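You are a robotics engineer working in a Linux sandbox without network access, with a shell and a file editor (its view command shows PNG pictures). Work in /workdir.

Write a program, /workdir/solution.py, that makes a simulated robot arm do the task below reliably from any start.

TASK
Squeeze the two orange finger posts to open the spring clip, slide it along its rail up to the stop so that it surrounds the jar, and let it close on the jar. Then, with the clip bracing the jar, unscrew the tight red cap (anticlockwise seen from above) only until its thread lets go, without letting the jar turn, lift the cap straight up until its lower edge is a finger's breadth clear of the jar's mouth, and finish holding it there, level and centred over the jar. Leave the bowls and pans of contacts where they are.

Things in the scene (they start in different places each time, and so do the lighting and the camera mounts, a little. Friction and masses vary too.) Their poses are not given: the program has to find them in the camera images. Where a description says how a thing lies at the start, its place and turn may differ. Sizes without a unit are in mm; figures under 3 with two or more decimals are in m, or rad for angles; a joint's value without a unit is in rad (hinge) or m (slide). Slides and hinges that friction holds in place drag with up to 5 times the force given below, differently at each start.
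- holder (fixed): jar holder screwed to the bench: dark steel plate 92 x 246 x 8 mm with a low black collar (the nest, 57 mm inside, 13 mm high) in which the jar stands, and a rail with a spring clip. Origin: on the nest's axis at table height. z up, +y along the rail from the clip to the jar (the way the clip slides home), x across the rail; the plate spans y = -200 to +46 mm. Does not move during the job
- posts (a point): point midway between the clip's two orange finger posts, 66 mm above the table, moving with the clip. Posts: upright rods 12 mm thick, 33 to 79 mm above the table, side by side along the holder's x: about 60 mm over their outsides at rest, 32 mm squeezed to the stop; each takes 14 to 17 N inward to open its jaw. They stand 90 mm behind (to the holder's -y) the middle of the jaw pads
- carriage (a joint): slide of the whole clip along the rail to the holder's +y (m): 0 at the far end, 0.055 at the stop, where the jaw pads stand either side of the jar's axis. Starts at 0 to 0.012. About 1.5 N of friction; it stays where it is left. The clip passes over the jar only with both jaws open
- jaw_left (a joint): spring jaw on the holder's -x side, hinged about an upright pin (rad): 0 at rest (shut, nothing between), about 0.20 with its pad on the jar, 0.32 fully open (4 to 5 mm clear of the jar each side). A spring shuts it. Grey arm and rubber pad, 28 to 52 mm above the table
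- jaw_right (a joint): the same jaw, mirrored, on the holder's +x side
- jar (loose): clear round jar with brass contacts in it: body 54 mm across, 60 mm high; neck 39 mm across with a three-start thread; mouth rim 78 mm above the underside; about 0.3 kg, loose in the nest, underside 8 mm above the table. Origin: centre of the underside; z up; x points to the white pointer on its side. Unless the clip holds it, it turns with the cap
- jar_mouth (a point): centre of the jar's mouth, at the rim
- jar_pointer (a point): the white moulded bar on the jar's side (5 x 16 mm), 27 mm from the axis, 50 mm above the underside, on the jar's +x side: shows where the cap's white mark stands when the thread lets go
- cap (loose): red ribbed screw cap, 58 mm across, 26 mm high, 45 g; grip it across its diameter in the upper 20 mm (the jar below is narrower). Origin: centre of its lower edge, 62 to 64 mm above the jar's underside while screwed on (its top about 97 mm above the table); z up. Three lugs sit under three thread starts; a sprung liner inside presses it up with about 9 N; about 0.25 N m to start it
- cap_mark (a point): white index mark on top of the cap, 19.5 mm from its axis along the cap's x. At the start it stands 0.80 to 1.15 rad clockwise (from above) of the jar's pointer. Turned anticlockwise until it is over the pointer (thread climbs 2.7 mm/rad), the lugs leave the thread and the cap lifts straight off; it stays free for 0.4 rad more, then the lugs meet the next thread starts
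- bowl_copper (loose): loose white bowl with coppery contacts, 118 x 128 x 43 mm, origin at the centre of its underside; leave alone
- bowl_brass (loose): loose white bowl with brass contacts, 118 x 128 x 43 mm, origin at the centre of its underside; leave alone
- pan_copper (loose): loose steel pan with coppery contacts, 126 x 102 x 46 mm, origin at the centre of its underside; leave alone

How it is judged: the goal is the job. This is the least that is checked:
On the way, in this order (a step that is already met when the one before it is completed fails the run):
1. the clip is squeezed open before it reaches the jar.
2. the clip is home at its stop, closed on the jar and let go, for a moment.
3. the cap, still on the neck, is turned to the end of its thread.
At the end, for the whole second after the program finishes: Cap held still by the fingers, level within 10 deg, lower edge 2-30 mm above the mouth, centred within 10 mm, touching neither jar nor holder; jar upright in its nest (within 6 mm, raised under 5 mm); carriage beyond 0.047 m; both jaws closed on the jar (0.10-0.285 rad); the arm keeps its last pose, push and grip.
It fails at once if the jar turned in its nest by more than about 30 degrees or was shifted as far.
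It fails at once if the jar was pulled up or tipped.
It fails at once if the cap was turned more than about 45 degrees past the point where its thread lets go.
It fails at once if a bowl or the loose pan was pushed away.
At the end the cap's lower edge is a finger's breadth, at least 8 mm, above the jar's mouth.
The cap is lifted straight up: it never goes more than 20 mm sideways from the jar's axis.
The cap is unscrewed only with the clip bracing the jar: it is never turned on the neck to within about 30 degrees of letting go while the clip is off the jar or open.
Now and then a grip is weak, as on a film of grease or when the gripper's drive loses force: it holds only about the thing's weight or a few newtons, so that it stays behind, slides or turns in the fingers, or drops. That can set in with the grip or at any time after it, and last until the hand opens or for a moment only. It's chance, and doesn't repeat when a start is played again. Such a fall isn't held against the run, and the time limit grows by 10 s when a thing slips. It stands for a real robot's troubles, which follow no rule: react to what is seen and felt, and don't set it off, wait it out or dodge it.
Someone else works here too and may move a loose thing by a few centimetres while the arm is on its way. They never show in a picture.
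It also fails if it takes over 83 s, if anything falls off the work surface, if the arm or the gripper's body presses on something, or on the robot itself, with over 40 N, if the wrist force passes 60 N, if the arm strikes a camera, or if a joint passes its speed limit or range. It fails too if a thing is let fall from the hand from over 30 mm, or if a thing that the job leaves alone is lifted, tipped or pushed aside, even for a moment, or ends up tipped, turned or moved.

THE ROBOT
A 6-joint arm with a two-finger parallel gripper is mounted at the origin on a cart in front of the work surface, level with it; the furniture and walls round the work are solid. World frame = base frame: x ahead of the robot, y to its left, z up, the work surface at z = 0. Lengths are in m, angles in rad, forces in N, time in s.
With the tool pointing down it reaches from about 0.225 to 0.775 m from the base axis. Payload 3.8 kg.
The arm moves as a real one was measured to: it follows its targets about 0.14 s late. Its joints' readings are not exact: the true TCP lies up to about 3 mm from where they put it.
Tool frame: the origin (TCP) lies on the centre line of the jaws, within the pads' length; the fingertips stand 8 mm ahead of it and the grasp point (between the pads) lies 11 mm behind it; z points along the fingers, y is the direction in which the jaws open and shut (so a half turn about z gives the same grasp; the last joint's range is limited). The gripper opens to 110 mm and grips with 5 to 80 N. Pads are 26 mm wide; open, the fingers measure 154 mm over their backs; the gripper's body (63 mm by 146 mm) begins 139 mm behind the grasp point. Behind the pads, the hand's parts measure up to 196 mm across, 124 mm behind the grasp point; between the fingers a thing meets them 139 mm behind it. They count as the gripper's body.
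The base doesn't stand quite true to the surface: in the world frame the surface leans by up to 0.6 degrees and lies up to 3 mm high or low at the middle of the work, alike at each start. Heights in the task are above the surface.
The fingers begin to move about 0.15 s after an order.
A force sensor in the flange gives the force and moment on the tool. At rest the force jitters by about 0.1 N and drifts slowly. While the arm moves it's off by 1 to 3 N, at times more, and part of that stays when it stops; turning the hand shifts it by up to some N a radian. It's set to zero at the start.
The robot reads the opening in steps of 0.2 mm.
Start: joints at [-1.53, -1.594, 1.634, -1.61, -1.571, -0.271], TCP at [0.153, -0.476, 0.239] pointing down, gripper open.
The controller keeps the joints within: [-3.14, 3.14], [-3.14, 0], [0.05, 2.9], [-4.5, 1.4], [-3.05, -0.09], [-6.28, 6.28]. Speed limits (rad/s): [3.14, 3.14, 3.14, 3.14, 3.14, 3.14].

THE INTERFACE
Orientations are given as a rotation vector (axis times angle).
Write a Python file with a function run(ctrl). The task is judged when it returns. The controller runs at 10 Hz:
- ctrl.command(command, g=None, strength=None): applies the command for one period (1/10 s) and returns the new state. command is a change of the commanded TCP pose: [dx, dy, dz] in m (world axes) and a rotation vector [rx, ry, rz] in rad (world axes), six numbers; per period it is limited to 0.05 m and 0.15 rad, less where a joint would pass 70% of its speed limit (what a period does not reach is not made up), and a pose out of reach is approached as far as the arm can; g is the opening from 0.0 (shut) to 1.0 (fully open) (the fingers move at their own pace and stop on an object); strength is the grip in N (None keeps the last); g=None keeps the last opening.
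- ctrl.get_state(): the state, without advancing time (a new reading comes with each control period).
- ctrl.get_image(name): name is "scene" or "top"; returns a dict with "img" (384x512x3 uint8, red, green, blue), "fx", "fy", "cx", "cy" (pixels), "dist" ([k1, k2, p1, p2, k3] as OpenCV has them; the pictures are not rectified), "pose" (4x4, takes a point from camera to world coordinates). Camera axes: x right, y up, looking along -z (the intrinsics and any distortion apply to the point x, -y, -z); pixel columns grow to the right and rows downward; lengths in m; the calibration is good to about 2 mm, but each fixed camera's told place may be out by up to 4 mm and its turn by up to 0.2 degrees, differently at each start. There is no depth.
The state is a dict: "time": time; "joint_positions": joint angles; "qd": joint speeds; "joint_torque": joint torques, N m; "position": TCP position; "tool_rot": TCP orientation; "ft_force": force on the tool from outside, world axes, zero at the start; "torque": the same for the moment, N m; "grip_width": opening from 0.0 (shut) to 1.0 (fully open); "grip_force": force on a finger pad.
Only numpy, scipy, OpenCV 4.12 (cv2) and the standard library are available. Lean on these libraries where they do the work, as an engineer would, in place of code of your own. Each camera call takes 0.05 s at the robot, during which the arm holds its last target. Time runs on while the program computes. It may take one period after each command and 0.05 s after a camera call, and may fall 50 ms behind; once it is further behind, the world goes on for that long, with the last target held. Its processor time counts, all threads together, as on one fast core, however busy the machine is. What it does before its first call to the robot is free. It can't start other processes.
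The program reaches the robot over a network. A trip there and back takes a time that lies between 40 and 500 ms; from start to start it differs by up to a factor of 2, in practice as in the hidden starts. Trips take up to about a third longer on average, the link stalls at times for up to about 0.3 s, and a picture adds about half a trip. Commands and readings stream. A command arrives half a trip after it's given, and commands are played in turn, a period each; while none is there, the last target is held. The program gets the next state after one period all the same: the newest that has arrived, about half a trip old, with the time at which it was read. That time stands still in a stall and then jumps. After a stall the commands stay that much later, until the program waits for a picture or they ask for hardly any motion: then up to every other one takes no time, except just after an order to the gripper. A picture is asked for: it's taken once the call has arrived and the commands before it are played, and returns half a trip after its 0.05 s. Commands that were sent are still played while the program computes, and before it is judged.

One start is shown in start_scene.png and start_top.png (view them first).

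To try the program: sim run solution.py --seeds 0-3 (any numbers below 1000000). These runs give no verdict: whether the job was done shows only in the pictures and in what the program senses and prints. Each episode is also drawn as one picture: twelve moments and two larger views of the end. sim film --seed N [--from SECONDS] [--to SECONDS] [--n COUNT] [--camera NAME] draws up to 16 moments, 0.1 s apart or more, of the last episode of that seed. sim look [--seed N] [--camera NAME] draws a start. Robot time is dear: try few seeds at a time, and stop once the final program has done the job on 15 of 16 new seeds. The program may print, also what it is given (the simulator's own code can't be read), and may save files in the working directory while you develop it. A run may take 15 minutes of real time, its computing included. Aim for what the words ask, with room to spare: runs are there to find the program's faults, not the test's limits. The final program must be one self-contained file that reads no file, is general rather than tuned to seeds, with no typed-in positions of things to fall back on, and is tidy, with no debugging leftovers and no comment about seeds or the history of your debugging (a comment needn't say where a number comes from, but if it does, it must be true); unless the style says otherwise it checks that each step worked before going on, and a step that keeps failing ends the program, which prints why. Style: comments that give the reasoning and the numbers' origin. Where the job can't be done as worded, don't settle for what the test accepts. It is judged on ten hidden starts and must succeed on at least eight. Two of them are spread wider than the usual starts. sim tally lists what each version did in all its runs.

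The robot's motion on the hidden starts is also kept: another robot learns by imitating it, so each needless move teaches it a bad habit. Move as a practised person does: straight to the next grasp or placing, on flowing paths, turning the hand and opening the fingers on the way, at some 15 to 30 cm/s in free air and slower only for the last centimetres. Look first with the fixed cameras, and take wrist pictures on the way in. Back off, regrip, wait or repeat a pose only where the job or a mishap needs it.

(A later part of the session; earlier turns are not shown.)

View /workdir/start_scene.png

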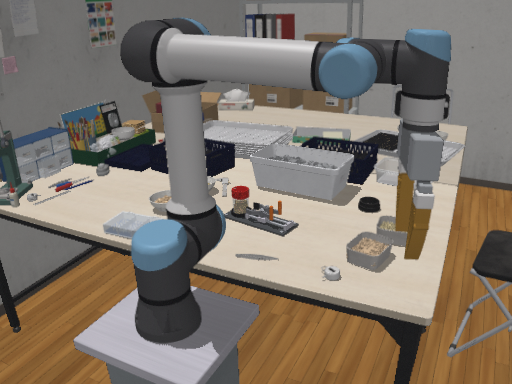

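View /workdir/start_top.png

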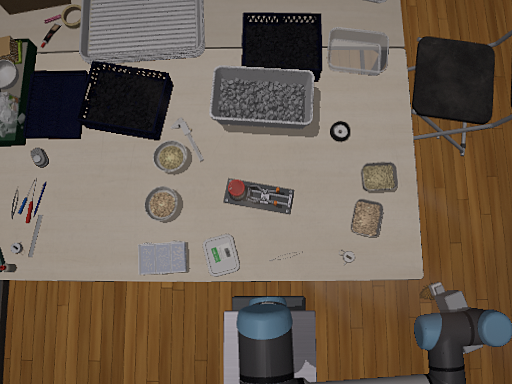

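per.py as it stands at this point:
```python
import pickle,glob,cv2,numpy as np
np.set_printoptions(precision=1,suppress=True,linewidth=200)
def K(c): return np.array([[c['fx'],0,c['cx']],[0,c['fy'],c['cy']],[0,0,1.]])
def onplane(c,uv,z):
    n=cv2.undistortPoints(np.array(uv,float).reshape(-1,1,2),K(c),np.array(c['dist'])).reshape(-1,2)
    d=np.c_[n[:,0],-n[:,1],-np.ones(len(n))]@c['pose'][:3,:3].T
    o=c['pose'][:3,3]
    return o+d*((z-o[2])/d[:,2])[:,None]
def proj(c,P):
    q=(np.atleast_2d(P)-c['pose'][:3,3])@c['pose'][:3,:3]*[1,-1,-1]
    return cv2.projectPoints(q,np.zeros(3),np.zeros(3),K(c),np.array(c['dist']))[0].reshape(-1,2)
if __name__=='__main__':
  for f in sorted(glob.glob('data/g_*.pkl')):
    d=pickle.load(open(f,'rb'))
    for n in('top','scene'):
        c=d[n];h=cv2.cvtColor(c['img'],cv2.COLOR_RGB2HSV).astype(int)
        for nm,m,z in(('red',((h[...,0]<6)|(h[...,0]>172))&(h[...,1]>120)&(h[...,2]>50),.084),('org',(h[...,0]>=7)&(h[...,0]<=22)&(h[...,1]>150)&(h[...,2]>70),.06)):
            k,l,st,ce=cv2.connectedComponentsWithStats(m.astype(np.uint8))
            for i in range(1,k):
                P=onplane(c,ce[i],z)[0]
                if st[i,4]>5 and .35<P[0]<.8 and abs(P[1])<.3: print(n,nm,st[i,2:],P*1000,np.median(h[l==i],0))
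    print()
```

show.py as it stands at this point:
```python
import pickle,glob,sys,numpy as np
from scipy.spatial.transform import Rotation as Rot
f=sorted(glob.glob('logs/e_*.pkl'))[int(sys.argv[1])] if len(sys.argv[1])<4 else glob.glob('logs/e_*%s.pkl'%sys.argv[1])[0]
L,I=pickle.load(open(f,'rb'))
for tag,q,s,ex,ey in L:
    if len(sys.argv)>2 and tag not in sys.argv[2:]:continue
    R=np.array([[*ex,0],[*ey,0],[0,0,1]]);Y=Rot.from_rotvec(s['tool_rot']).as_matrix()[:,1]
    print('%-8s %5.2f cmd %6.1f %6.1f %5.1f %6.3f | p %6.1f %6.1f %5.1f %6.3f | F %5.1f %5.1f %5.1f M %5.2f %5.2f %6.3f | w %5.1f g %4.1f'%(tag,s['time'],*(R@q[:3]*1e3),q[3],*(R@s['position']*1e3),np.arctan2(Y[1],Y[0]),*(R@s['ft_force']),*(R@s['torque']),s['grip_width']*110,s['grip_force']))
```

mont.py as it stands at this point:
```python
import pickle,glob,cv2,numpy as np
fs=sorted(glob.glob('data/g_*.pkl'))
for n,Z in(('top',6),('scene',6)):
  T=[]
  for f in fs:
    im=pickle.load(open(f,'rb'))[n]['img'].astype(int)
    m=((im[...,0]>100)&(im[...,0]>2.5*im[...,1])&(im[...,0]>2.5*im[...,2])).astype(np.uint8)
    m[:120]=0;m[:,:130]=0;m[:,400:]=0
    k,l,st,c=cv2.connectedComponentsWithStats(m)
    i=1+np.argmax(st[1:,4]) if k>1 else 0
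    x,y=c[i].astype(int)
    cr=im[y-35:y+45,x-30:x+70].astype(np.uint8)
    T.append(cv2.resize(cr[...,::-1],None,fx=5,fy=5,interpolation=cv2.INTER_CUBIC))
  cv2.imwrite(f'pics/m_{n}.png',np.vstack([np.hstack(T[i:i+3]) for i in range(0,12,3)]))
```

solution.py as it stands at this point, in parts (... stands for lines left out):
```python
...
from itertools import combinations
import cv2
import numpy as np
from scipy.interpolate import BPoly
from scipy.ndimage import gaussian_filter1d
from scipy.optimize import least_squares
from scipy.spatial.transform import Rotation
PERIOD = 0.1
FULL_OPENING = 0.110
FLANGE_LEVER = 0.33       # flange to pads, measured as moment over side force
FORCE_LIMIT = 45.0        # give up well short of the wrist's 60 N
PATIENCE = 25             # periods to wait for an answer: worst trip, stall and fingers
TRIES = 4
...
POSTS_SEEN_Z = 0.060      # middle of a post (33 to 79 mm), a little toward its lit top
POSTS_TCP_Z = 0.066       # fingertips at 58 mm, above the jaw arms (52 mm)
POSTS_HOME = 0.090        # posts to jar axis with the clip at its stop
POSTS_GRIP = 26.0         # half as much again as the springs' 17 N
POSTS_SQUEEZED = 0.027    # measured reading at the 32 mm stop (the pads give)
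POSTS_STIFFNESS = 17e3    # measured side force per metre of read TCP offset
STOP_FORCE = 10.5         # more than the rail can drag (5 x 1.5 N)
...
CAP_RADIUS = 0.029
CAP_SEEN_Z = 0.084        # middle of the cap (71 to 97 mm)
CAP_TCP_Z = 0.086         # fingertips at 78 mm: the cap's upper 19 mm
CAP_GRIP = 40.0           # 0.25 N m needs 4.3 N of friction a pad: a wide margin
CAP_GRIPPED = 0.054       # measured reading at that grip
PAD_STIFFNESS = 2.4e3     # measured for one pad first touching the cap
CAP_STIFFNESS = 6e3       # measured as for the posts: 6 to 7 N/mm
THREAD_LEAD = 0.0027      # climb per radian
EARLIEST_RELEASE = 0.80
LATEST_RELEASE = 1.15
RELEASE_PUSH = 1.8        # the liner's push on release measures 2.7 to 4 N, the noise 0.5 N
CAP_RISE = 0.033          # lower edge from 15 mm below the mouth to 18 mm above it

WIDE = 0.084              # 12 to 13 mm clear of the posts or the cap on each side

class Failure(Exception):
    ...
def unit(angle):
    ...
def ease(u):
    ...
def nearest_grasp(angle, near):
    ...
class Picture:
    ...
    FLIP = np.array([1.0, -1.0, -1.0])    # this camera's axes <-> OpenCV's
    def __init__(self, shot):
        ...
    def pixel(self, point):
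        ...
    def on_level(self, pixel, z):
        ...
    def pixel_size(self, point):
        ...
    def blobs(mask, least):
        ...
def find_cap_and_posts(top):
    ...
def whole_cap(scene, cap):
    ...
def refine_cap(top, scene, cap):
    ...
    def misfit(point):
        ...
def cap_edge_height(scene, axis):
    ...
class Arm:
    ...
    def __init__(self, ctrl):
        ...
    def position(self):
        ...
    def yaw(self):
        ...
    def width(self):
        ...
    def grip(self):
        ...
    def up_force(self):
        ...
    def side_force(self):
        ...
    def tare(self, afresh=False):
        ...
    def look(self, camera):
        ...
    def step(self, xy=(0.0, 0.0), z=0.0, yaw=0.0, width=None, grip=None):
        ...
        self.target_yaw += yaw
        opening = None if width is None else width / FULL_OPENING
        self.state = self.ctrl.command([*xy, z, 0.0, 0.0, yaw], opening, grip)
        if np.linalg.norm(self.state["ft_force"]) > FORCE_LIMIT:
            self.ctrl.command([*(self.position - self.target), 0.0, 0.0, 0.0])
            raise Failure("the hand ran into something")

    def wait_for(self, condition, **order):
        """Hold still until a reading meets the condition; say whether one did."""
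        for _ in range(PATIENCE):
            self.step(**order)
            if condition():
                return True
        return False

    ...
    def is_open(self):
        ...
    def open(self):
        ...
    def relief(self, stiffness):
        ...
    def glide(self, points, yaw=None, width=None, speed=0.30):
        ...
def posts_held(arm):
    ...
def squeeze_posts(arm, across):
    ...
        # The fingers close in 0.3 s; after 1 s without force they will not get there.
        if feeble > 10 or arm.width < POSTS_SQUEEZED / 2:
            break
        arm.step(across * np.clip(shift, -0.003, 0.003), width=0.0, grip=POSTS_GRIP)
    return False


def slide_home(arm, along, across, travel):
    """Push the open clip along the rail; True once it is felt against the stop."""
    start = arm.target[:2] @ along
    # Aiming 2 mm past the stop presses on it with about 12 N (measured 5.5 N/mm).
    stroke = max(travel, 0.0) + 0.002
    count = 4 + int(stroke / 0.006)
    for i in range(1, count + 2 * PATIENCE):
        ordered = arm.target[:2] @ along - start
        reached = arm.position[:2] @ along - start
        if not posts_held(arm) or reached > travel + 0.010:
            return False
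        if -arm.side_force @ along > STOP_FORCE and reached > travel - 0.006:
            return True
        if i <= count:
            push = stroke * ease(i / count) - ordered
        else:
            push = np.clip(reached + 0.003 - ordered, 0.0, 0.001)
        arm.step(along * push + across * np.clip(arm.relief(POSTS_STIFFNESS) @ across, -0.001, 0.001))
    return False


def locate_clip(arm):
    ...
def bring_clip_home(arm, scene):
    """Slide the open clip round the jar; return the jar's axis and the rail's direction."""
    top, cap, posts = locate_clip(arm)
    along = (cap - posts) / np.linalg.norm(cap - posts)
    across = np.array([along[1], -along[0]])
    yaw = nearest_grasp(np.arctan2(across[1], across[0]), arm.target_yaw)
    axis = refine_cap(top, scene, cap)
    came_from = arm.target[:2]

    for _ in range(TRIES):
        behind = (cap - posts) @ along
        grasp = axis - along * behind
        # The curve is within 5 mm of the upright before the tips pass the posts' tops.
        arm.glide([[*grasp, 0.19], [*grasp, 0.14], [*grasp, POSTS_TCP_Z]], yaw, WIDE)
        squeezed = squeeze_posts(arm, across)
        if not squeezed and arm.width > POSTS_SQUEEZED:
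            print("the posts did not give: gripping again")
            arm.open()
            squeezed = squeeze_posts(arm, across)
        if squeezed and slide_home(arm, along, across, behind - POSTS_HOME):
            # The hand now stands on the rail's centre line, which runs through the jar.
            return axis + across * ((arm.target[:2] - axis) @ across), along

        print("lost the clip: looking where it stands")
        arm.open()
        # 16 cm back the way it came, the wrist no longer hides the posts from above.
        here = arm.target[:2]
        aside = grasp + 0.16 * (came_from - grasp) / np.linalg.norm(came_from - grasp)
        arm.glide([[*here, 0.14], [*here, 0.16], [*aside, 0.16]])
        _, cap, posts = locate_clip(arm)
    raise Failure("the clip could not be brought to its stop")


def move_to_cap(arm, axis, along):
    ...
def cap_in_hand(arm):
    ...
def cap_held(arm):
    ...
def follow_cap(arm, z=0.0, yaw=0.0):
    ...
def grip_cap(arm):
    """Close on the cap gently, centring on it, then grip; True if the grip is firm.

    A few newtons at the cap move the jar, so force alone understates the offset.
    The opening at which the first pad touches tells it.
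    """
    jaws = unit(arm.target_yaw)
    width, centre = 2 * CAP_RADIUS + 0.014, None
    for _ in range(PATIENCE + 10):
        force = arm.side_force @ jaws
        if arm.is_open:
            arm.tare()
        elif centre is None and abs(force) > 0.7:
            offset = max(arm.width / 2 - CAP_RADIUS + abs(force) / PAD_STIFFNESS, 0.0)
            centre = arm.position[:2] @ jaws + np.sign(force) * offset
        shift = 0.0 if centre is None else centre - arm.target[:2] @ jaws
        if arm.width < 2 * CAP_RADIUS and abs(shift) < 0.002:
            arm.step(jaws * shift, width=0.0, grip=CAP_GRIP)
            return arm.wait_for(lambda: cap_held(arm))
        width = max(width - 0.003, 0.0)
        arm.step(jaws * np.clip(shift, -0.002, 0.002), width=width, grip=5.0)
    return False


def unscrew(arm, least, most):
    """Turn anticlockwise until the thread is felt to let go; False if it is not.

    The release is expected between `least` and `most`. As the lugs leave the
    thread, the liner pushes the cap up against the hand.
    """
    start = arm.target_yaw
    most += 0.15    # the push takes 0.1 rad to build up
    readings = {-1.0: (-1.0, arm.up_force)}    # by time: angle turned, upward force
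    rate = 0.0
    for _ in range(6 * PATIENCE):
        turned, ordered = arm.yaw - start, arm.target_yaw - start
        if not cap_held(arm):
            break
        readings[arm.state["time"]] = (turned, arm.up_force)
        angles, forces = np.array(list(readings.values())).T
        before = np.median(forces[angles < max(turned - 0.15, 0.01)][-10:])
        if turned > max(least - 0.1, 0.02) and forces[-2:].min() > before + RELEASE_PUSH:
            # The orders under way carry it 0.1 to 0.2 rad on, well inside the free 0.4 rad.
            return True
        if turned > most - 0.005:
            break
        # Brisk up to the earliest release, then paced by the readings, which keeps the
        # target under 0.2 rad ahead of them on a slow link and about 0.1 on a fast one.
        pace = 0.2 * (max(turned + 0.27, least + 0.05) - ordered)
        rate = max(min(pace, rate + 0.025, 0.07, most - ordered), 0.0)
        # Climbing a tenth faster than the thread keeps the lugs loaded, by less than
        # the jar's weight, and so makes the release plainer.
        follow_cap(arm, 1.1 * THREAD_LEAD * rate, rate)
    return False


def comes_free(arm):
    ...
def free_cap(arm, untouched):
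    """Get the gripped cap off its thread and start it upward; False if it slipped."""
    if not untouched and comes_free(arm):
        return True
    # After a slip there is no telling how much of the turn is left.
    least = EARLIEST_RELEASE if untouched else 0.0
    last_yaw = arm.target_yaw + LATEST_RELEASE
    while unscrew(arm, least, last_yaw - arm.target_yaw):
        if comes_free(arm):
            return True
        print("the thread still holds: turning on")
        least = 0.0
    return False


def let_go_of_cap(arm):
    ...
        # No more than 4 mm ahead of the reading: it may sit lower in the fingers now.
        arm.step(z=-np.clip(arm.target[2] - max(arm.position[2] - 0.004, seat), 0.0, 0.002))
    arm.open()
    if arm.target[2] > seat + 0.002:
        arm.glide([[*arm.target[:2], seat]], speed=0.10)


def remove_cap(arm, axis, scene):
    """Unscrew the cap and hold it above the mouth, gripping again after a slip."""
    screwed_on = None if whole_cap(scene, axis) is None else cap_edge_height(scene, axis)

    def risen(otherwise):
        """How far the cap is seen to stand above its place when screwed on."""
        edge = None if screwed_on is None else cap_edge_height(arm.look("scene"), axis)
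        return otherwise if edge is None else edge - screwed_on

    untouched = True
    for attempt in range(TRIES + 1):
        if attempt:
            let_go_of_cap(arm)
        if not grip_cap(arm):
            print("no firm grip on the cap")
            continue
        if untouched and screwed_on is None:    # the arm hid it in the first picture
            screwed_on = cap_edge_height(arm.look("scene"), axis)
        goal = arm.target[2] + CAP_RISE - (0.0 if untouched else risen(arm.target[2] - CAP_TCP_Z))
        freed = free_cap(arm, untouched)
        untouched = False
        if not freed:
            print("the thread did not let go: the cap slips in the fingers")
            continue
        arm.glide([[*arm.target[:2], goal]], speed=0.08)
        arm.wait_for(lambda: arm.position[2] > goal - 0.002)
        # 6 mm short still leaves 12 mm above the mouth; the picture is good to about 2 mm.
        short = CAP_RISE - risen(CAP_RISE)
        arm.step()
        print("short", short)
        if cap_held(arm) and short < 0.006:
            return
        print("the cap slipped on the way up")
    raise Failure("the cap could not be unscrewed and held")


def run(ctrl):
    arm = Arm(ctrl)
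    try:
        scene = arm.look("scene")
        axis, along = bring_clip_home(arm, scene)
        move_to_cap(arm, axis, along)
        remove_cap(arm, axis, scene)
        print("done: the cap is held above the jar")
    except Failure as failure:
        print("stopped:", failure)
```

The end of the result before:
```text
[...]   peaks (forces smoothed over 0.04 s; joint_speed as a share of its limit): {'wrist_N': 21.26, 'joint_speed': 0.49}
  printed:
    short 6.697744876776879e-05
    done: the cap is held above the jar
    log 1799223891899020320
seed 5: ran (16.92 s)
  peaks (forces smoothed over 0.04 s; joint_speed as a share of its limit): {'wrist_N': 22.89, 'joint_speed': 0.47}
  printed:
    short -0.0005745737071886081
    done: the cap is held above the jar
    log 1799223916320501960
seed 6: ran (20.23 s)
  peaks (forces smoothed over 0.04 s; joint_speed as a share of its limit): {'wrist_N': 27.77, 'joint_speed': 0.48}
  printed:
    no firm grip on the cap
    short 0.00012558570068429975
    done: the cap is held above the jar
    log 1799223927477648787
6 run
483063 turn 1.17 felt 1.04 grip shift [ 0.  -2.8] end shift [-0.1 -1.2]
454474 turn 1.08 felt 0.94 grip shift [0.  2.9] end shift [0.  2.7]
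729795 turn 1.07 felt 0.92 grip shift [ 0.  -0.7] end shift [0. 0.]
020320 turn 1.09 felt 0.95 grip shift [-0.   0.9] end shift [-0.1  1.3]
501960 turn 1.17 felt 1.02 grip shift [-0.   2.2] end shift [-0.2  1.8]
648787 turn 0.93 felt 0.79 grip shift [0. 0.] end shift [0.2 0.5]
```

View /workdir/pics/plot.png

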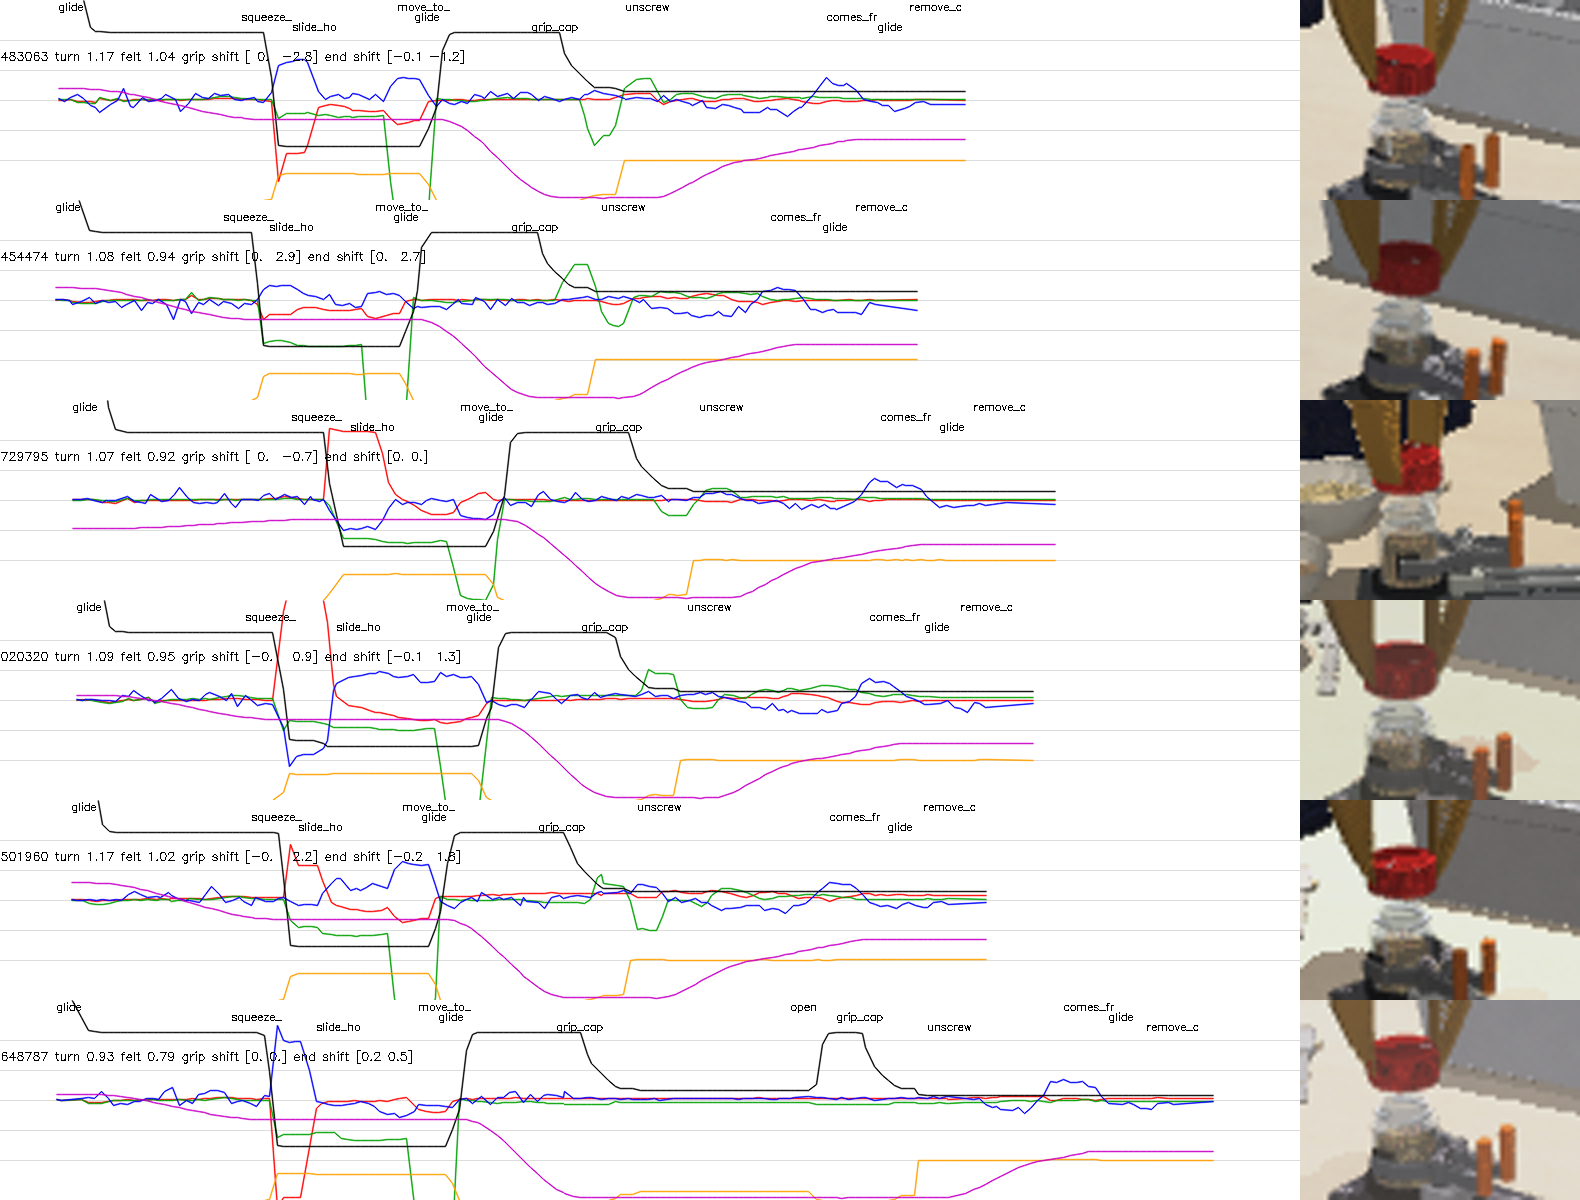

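```bash
cd /workdir; cat > ang.py <<'E'
import pickle,glob,sys,numpy as np,cv2,solution as S
from per import proj
from scipy.spatial.transform import Rotation as Rot
rows=[]
for f in sorted(glob.glob('logs/e_*.pkl'))[-int(sys.argv[1]):]:
    L,I=pickle.load(open(f,'rb'))
    sc=I[0][2]['scene'];tp=I[1][2]['top'];T,C=S.Picture(tp),S.Picture(sc)
    cap,_=S.find_cap_and_posts(T)
    a=np.arange(0,2*np.pi,.02)
    def ring(c,ctr,r,z,ch,sh=0):
        uv=(proj(c,np.c_[ctr[0]+r*np.cos(a),ctr[1]+r*np.sin(a),np.full(len(a),z)])+sh).astype(np.float32)
        return cv2.remap(c['img'][...,ch].astype(np.float32),uv[None,:,0],uv[None,:,1],cv2.INTER_CUBIC)[0]
    m=np.mean([ring(tp,cap,r,.097,2) for r in(.017,.0195,.022)],0);i=m.argmax();k=np.arange(i-15,i+16);w=np.clip(m[k%len(a)]-(m.max()+np.median(m))/2,0,None);mk=(k*w).sum()/w.sum()*.02
    se=S.whole_cap(C,cap)
    if se is None: continue
    sh=se-C.pixel([*cap,.084])
    p=np.mean([ring(sc,cap,.0275,z,2,sh) for z in(.052,.055,.058)],0)
    cam=np.arctan2(*(C.origin[:2]-cap)[::-1]);rel=(a-mk)%(2*np.pi);ok=(rel>.6)&(rel<1.4)
    i=np.argmax(p*ok);u=[i for i,l in enumerate(L) if l[0]=='unscrew']
    yw=np.unwrap([np.arctan2(*Rot.from_rotvec(l[2]['tool_rot']).apply([0,1,0])[1::-1]) for l in L])
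    k=np.arange(i-10,i+11);w=np.clip(p[k%len(a)]-(p[i]+p[k%len(a)].min())/2,0,None);pa=(k*w).sum()/w.sum()*.02
    print(f[-10:-4],'facing %.2f'%np.cos(mk+.97-cam),'contrast %.0f'%(p[i]-np.median(p[ok])),'mark->pointer %.2f'%((pa-mk)%(2*np.pi)),'felt %.2f'%(yw[u[-1]]-yw[u[0]]),'turn %.2f'%(L[u[-1]][1][3]-L[u[0]-1][1][3]))
E
python3 ang.py 10
```

```text
Traceback (most recent call last):
  File "/workdir/ang.py", line 7, in <module>
    sc=I[0][2]['scene'];tp=I[1][2]['top'];T,C=S.Picture(tp),S.Picture(sc)
       ~~~~~~~^^^^^^^^^
KeyError: 'scene'
```

```bash
cd /workdir; sed -i "s/sc=I\[0\]\[2\]\['scene'\];tp=I\[1\]\[2\]\['top'\]/d={**I[0][2],**I[1][2]};sc=d['scene'];tp=d['top']/" ang.py; python3 ang.py 10
```

```text
901017 facing -0.92 contrast 40 mark->pointer 1.52 felt 1.12 turn 1.29
561283 facing -0.83 contrast 81 mark->pointer 0.53 felt 0.97 turn 1.14
414772 facing 0.96 contrast 33 mark->pointer 0.97 felt 0.96 turn 1.13
059742 facing 0.88 contrast 55 mark->pointer 1.09 felt 1.03 turn 1.22
483063 facing 0.88 contrast 56 mark->pointer 1.09 felt 1.04 turn 1.17
454474 facing 0.96 contrast 33 mark->pointer 0.97 felt 0.94 turn 1.08
729795 facing -0.83 contrast 82 mark->pointer 0.53 felt 0.92 turn 1.07
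020320 facing 0.90 contrast 38 mark->pointer 0.97 felt 0.95 turn 1.09
501960 facing 0.78 contrast 55 mark->pointer 0.50 felt 1.02 turn 1.17
648787 facing 0.02 contrast 9 mark->pointer 1.37 felt 0.79 turn 0.93
```

```bash
cd /workdir; python3 - <<'E'
s=open('solution.py').read()
def rep(a,b):
    global s
    assert s.count(a)==1,a
    s=s.replace(a,b)
rep('''            # The orders under way carry it 0.1 to 0.2 rad on, well inside the free 0.4 rad.
''','''            # The push is felt up to 0.06 rad before the mark reaches the pointer (measured
            # in pictures). 0.14 on, mostly ordered already, is well inside the free 0.4 rad.
            while arm.target_yaw - start < turned + 0.135:
                follow_cap(arm, yaw=min(start + turned + 0.14 - arm.target_yaw, 0.03))
''')
rep('''        # Climbing a tenth faster than the thread keeps the lugs loaded, by less than
        # the jar's weight, and so makes the release plainer.
        follow_cap(arm, 1.1 *''','''        # Climbing a shade faster than the thread keeps the lugs loaded, by about 2 N
        # against the jar's 3 N of weight, and so makes the release plainer.
        follow_cap(arm, 1.05 *''')
rep('''    def wait_for(self, condition, **order):
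        """Hold still until a reading meets the condition; say whether one did."""
        for _ in range(PATIENCE):''','''    def wait_for(self, condition, periods=PATIENCE, **order):
        """Hold still until a reading meets the condition; say whether one did."""
        for _ in range(periods):''')
rep('''            return arm.wait_for(lambda: cap_held(arm))''','''            # With the fingers on the cap already, the answer takes 1.3 s at the very most.
            return arm.wait_for(lambda: cap_held(arm), periods=13)''')
open('solution.py','w').write(s)
E
python3 - <<'E'
import pickle,glob,numpy as np,solution as S,cv2
shots=[pickle.load(open(f,'rb'))['top'] for f in sorted(glob.glob('data/g_*.pkl'))]
for sh in shots:
    t=S.Picture(sh);c0,p0=S.find_cap_and_posts(t);h,s,v=cv2.split(cv2.cvtColor(sh['img'],cv2.COLOR_RGB2HSV));o=''
    for th in range(60,200,10):
        t.orange=(h>=7)&(h<=24)&(s>th)&(v>60);r=S.find_cap_and_posts(t);o+=' %d:%s'%(th,'--' if r is None else '%.1f'%(1e3*np.linalg.norm(r[1]-p0)))
    print(o)
E
cat > inj.py <<'E'
import numpy as np
src=open('/workdir/dev.py').read();d={};exec(src,d)
MODE=open('/workdir/mode').read().strip()
class Q(d['P']):
    n=0;on=False;done=False;since=0
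    def command(s,c,g=None,strength=None):
        import sys
        f=sys._getframe(1);names=[]
        while f: names.append(f.f_code.co_name);f=f.f_back
        trig={'slide':('slide_home',5),'turn':('unscrew',8),'drop':('glide',0),'false':('unscrew',6)}[MODE]
        if MODE=='drop': hit='remove_cap' in names and 'glide' not in names and 'wait_for' in names and 'grip_cap' not in names
        else: hit=trig[0] in names
        if hit:s.n+=1
        if not s.done and not s.on and s.n>trig[1]:
            s.on=True;print('inject',MODE)
        if s.on and g is not None and g>.7: s.on=False;s.done=True
        if s.on:
            s.since+=1
            if MODE=='slide': strength=5
            if MODE=='turn': g=.56
            if MODE=='drop': g=.58 if s.since<4 else 0
        r=s.c.command(c,g,strength);tag,a=s.who();s.L.append((tag,np.r_[a.target,a.target_yaw],r,*s.e))
        if s.on and MODE=='turn': r=dict(r,grip_width=.492,grip_force=40)
        if s.on and MODE=='false' and 'unscrew' in names:
            if s.since>6: r=dict(r,ft_force=r['ft_force']+[0,0,4])
        elif s.on and MODE=='false': s.on=False;s.done=True
        return r
if MODE=='false': d['ns']['EARLIEST_RELEASE']=0.5
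d['P']=Q
run=d['run']
E
for p in slide:7 turn:8 drop:9 false:10; do echo ${p%:*} > mode; sim run inj.py --seeds ${p#*:} | grep -v drawn; done; python3 plot.py 4
```

View /workdir/pics/plot.png

```text
 60:0.7 70:0.9 80:0.9 90:0.7 100:0.7 110:1.0 120:0.0 130:0.2 140:0.4 150:0.4 160:0.4 170:0.4 180:0.2 190:0.5
 60:0.7 70:0.5 80:0.2 90:0.2 100:0.2 110:0.2 120:0.0 130:0.5 140:0.6 150:0.6 160:0.6 170:1.0 180:0.9 190:1.3
 60:0.6 70:0.5 80:0.5 90:0.5 100:0.5 110:0.5 120:0.0 130:0.3 140:0.6 150:0.6 160:0.9 170:0.6 180:0.6 190:0.6
 60:0.9 70:0.6 80:0.3 90:0.3 100:0.0 110:0.2 120:0.0 130:0.0 140:0.0 150:0.4 160:0.4 170:0.4 180:0.5 190:0.6
 60:0.6 70:0.6 80:0.6 90:0.6 100:0.6 110:0.2 120:0.0 130:0.0 140:0.0 150:0.0 160:0.2 170:0.2 180:0.3 190:0.7
 60:0.8 70:0.8 80:0.3 90:0.3 100:0.3 110:0.3 120:0.0 130:0.2 140:0.2 150:0.2 160:0.5 170:0.8 180:0.8 190:1.3
 60:0.6 70:0.3 80:0.1 90:0.5 100:0.5 110:0.3 120:0.0 130:0.5 140:0.2 150:0.1 160:-- 170:-- 180:-- 190:--
 60:0.8 70:0.8 80:0.5 90:0.5 100:0.5 110:0.3 120:0.0 130:0.0 140:0.3 150:0.3 160:0.6 170:0.8 180:1.1 190:1.7
 60:0.8 70:0.7 80:0.7 90:0.7 100:0.7 110:0.5 120:0.0 130:0.2 140:0.2 150:0.1 160:0.7 170:1.2 180:2.3 190:3.7
 60:0.7 70:0.7 80:0.4 90:0.0 100:0.0 110:0.0 120:0.0 130:0.5 140:0.8 150:0.6 160:0.6 170:0.6 180:0.7 190:1.2
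 60:0.3 70:0.4 80:0.6 90:0.6 100:0.6 110:0.5 120:0.0 130:0.2 140:0.2 150:0.3 160:0.6 170:0.8 180:0.6 190:0.3
 60:0.3 70:0.3 80:0.2 90:0.2 100:0.2 110:0.2 120:0.0 130:0.2 140:0.4 150:0.4 160:0.6 170:0.6 180:0.9 190:1.2
seed 7: ran (23.42 s)
  peaks (forces smoothed over 0.04 s; joint_speed as a share of its limit): {'wrist_N': 32.49, 'joint_speed': 0.47}
  printed:
    inject slide
    lost the clip: looking where it stands
    short -0.00214324474145651
    done: the cap is held above the jar
    log 1799224096807198120
1 run
seed 8: ran (26.28 s)
  peaks (forces smoothed over 0.04 s; joint_speed as a share of its limit): {'wrist_N': 24.32, 'joint_speed': 0.49}
  printed:
    inject turn
    the thread did not let go: the cap slips in the fingers
    short -0.0016576144445492602
    done: the cap is held above the jar
    log 1799224186975491014
1 run
seed 9: ran (21.65 s)
  peaks (forces smoothed over 0.04 s; joint_speed as a share of its limit): {'wrist_N': 23.92, 'joint_speed': 0.48}
  printed:
    inject drop
    short 0.027104533637325057
    the cap slipped on the way up
    short -0.002372798176049698
    done: the cap is held above the jar
    log 1799224264058090507
1 run
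seed 10: ran (31.43 s)
  peaks (forces smoothed over 0.04 s; joint_speed as a share of its limit): {'wrist_N': 21.4, 'joint_speed': 0.47}
  printed:
    the thread did not let go: the cap slips in the fingers
    short 0.033
    the cap slipped on the way up
    inject false
    the thread still holds: turning on
    short 0.0008345328954229292
    done: the cap is held above the jar
    log 1799224364842663017
1 run
198120 turn 1.16 felt 1.04 grip shift [-0.   0.7] end shift [0.3 0.6]
491014 turn 2.52 felt 2.38 grip shift [-0.3  0.3] end shift [0.1 1.8]
090507 turn 1.20 felt 1.08 grip shift [-0.2 -0. ] end shift [-0.2 -0.1]
663017 turn 1.29 felt 1.14 grip shift [-0.1 -0.2] end shift [-0.1  0.2]
```

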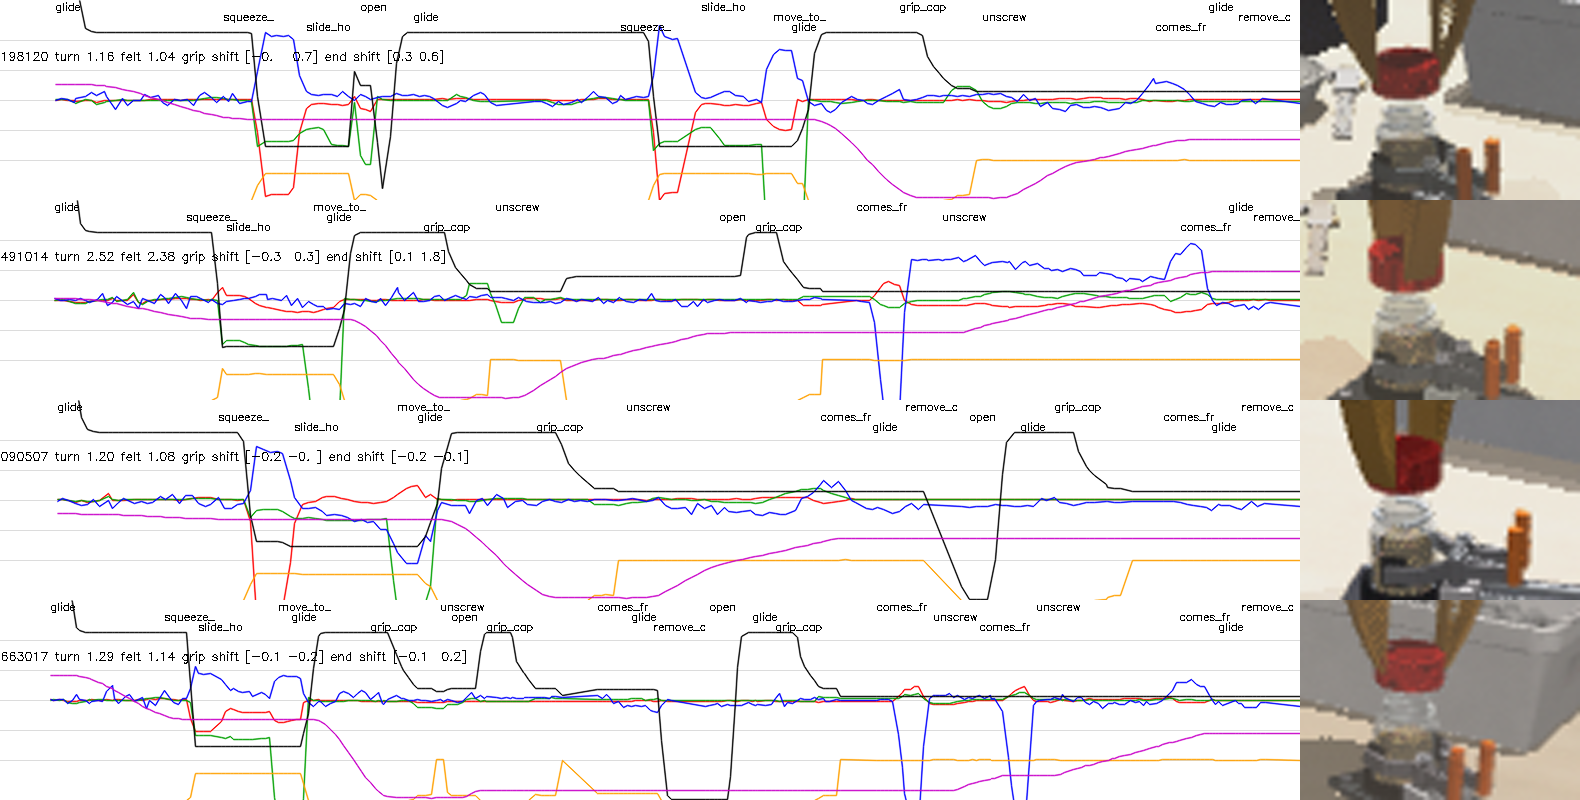

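```bash
cd /workdir; for l in 491014 663017; do python3 show.py $l comes_fr | sed 's/  */ /g' | cut -d' ' -f2,6,12,15-18,25-; echo; done;  python3 show.py 198120 slide_ho open | sed 's/  */ /g' | head -24
```

```text
16.23 90.9 89.7 F -2.7 4.8 -0.2 54.1 g 40.0
16.33 92.1 89.6 F -2.7 5.0 -0.2 54.1 g 40.0
16.48 93.3 89.6 F -2.7 4.9 -0.4 54.1 g 40.0
16.57 93.7 89.8 F -1.9 4.3 -3.8 54.1 g 40.0
16.69 93.8 90.3 F -0.8 3.4 -13.3 54.1 g 40.0
16.73 89.7 90.6 F -0.1 3.6 -17.4 54.1 g 40.0
16.83 89.7 91.2 F -0.5 2.2 -20.5 54.1 g 40.0
16.95 89.7 92.0 F -0.6 2.5 -19.3 54.1 g 40.0
17.04 89.7 92.2 F -1.0 2.8 -18.9 54.1 g 40.0
17.13 89.7 91.4 F -2.7 4.3 -2.0 54.1 g 40.0
17.27 89.7 90.4 F -3.9 3.8 6.7 54.1 g 40.0
17.38 89.7 90.2 F -3.8 3.8 6.6 54.1 g 40.0
17.48 89.7 90.2 F -3.8 3.8 6.8 54.1 g 40.0
17.56 89.7 90.2 F -3.8 3.8 6.8 54.1 g 40.0
17.60 89.7 90.2 F -3.9 3.7 6.6 54.1 g 40.0
17.77 89.7 90.2 F -3.9 3.8 6.7 54.1 g 40.0
22.37 94.3 93.3 F 1.5 0.1 7.6 54.1 g 40.0
22.48 95.5 93.5 F 1.5 0.6 8.8 54.1 g 40.0
22.57 96.7 93.6 F 1.9 0.8 9.5 54.1 g 40.0
22.65 97.6 93.7 F 1.8 0.0 9.3 54.1 g 40.0
22.77 97.7 93.9 F 2.1 0.3 8.3 54.1 g 40.0
22.88 97.9 94.4 F 2.6 0.2 1.9 54.1 g 40.0
22.98 98.4 95.4 F 3.1 -0.1 -0.0 54.1 g 40.0
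23.06 99.4 96.1 F 2.3 0.2 -0.9 54.1 g 40.0
23.16 100.1 97.0 F 3.2 0.1 -0.5 54.1 g 40.0

13.66 87.6 86.4 F 3.0 3.3 0.7 55.4 g 6.4
13.77 88.8 86.4 F 3.0 3.3 0.2 55.4 g 6.4
13.87 90.0 86.4 F 3.1 2.9 0.9 55.4 g 6.4
13.93 90.4 86.5 F 2.9 3.2 0.5 55.4 g 6.4
14.03 90.5 86.6 F 3.2 3.3 -0.6 55.4 g 6.4
14.13 90.6 87.4 F 3.4 3.3 -0.2 55.4 g 6.4
14.23 91.4 88.6 F 3.3 3.6 -1.2 55.4 g 6.4
14.32 92.6 89.5 F 2.1 3.8 -0.9 55.4 g 6.4
20.02 90.3 89.1 F 3.1 2.9 -0.1 51.9 g 40.0
20.12 91.5 89.2 F 3.1 3.4 0.0 51.9 g 40.0
20.20 92.7 89.1 F 3.4 3.3 0.1 51.9 g 40.0
20.30 93.1 89.2 F 3.0 3.2 0.0 51.9 g 40.0
20.38 93.2 89.1 F 3.3 3.4 -0.2 51.9 g 40.0
20.52 93.2 89.6 F 4.3 3.1 -5.8 51.9 g 40.0
20.61 89.1 89.9 F 4.8 3.2 -11.2 51.9 g 40.0
20.67 89.1 90.2 F 5.1 3.5 -15.6 51.9 g 40.0
20.81 89.1 90.7 F 4.8 3.3 -19.8 51.9 g 40.0
20.90 89.1 90.8 F 5.5 3.5 -21.0 51.9 g 40.0
20.98 89.1 90.8 F 5.6 3.5 -21.2 51.9 g 40.0
21.10 89.1 90.1 F 3.8 2.7 -7.8 51.9 g 40.0
21.23 89.1 89.3 F 3.2 2.2 0.2 51.9 g 40.0
22.38 91.2 89.7 F 2.6 3.7 0.8 51.9 g 40.0
22.48 92.4 89.8 F 3.1 3.4 0.2 51.9 g 40.0
22.62 93.6 89.8 F 2.4 3.3 0.8 51.9 g 40.0
22.66 94.0 89.9 F 2.9 3.2 0.0 51.9 g 40.0
22.72 94.0 89.9 F 2.3 3.4 0.2 51.9 g 40.0
22.91 94.0 90.2 F 2.3 3.4 -2.0 51.9 g 40.0
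23.03 94.2 90.8 F 2.7 3.7 -9.6 51.9 g 40.0
23.10 90.0 91.1 F 3.5 3.7 -14.3 51.9 g 40.0
23.19 90.0 91.5 F 4.4 4.2 -18.8 51.9 g 40.0
23.30 90.0 91.6 F 4.5 4.2 -21.4 51.9 g 40.0
23.42 90.0 91.7 F 4.6 4.2 -21.7 51.9 g 40.0
23.52 90.0 91.0 F 3.1 4.0 -10.2 51.9 g 40.0
23.62 90.0 90.2 F 2.6 3.7 -0.9 51.9 g 40.0
26.96 93.5 92.3 F 0.2 2.2 3.0 51.9 g 40.0
27.12 94.7 92.4 F 0.7 2.7 3.0 51.9 g 40.0
27.23 95.9 92.5 F 0.3 3.1 3.4 51.9 g 40.0
27.32 96.5 92.6 F -0.1 2.6 2.5 51.9 g 40.0
27.43 96.6 92.6 F -0.3 2.9 2.3 51.9 g 40.0
27.52 96.6 93.0 F 0.4 2.6 2.3 51.9 g 40.0
27.62 97.0 93.9 F 0.3 2.4 0.8 51.9 g 40.0
27.70 97.9 94.7 F 0.8 2.2 -0.0 51.9 g 40.0
27.77 98.7 95.4 F 0.9 2.4 -0.8 51.9 g 40.0

slide_ho 5.14 cmd 501.8 201.5 66.0 -0.394 | p 501.9 199.9 65.9 -0.394 | F -0.2 -6.4 1.4 M -1.60 0.46 -0.026 | w 26.8 g 26.0
slide_ho 5.22 cmd 501.8 204.4 66.0 -0.394 | p 501.8 199.9 66.0 -0.394 | F 0.2 -6.3 0.8 M -1.56 0.27 -0.027 | w 26.8 g 26.0
slide_ho 5.35 cmd 501.8 208.8 66.0 -0.394 | p 501.8 199.8 65.9 -0.394 | F 0.4 -6.7 0.7 M -1.53 0.17 -0.032 | w 26.8 g 26.0
slide_ho 5.43 cmd 501.7 214.3 66.0 -0.394 | p 501.8 199.9 65.9 -0.394 | F 0.6 -6.5 0.9 M -1.61 0.17 -0.021 | w 26.8 g 26.0
slide_ho 5.56 cmd 501.8 220.5 66.0 -0.394 | p 501.8 200.4 65.9 -0.394 | F -0.2 -9.4 0.9 M -2.47 0.26 -0.006 | w 26.8 g 26.0
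slide_ho 5.66 cmd 501.8 227.1 66.0 -0.394 | p 501.9 202.5 66.0 -0.394 | F 0.7 -9.9 0.6 M -2.50 0.25 -0.008 | w 26.8 g 26.0
slide_ho 5.75 cmd 501.8 233.7 66.0 -0.394 | p 501.8 205.8 65.9 -0.395 | F -0.0 -9.7 1.4 M -2.50 0.28 -0.004 | w 26.8 g 26.0
slide_ho 5.84 cmd 501.8 240.0 66.0 -0.394 | p 501.8 210.2 65.9 -0.394 | F -0.1 -10.3 0.6 M -2.53 0.23 -0.017 | w 26.8 g 26.0
slide_ho 5.95 cmd 501.8 245.4 66.0 -0.394 | p 501.7 216.9 65.9 -0.394 | F 1.1 -3.5 -0.1 M -0.12 -0.20 0.015 | w 64.1 g 0.0
open 6.05 cmd 501.8 245.4 66.0 -0.394 | p 501.8 221.5 65.9 -0.394 | F -0.7 -11.0 1.0 M -3.07 0.46 0.048 | w 57.3 g 5.0
open 6.13 cmd 501.8 245.4 66.0 -0.394 | p 501.7 226.3 65.9 -0.395 | F -0.8 -12.7 0.7 M -3.52 0.54 0.045 | w 57.3 g 5.0
open 6.22 cmd 501.8 245.4 66.0 -0.394 | p 501.7 231.6 65.8 -0.395 | F -1.3 -12.7 0.1 M -3.56 0.63 0.041 | w 57.3 g 5.0
open 6.34 cmd 501.8 245.4 66.0 -0.394 | p 501.4 240.6 65.8 -0.394 | F 0.7 -0.7 0.4 M 0.21 -0.04 0.013 | w 28.8 g 0.0
open 6.42 cmd 501.8 245.4 66.0 -0.394 | p 501.8 243.6 66.0 -0.394 | F 1.1 -1.9 0.6 M 0.05 -0.03 0.013 | w 5.9 g 0.0
open 6.56 cmd 501.8 245.4 66.0 -0.394 | p 501.8 245.2 66.0 -0.394 | F 1.3 -1.8 0.5 M -0.02 -0.02 0.004 | w 31.8 g 0.0
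open 6.65 cmd 501.8 245.4 66.0 -0.394 | p 501.8 245.4 66.0 -0.394 | F 1.7 -1.7 1.0 M -0.03 -0.03 0.001 | w 68.2 g 0.0
open 6.75 cmd 501.8 245.4 66.0 -0.394 | p 501.7 245.5 66.0 -0.394 | F 1.4 -2.2 0.7 M -0.02 -0.02 0.009 | w 82.0 g 0.0
open 6.84 cmd 501.8 245.4 66.0 -0.394 | p 501.8 245.5 66.0 -0.394 | F 1.6 -1.9 0.7 M -0.03 -0.02 0.002 | w 83.7 g 0.0
slide_ho 11.77 cmd 501.8 220.1 66.0 -0.394 | p 501.9 218.4 65.9 -0.394 | F 1.1 -7.1 0.4 M -1.54 0.27 -0.035 | w 26.8 g 26.0
slide_ho 11.83 cmd 501.8 223.3 66.0 -0.394 | p 501.8 218.4 65.9 -0.394 | F 1.2 -6.5 0.3 M -1.52 0.20 -0.026 | w 26.8 g 26.0
slide_ho 11.92 cmd 501.8 228.0 66.0 -0.394 | p 501.8 218.4 66.0 -0.394 | F 1.3 -6.5 0.5 M -1.50 0.17 -0.024 | w 26.8 g 26.0
slide_ho 12.07 cmd 501.8 233.5 66.0 -0.394 | p 501.8 218.5 65.9 -0.394 | F 0.8 -8.5 1.1 M -2.13 0.24 -0.016 | w 26.8 g 26.0
slide_ho 12.16 cmd 501.8 239.3 66.0 -0.394 | p 501.8 219.1 66.0 -0.394 | F 0.9 -9.4 1.5 M -2.48 0.30 -0.010 | w 26.8 g 26.0
slide_ho 12.25 cmd 501.8 244.7 66.0 -0.394 | p 501.8 221.3 65.9 -0.395 | F 0.9 -9.5 1.3 M -2.50 0.28 -0.018 | w 26.8 g 26.0
```

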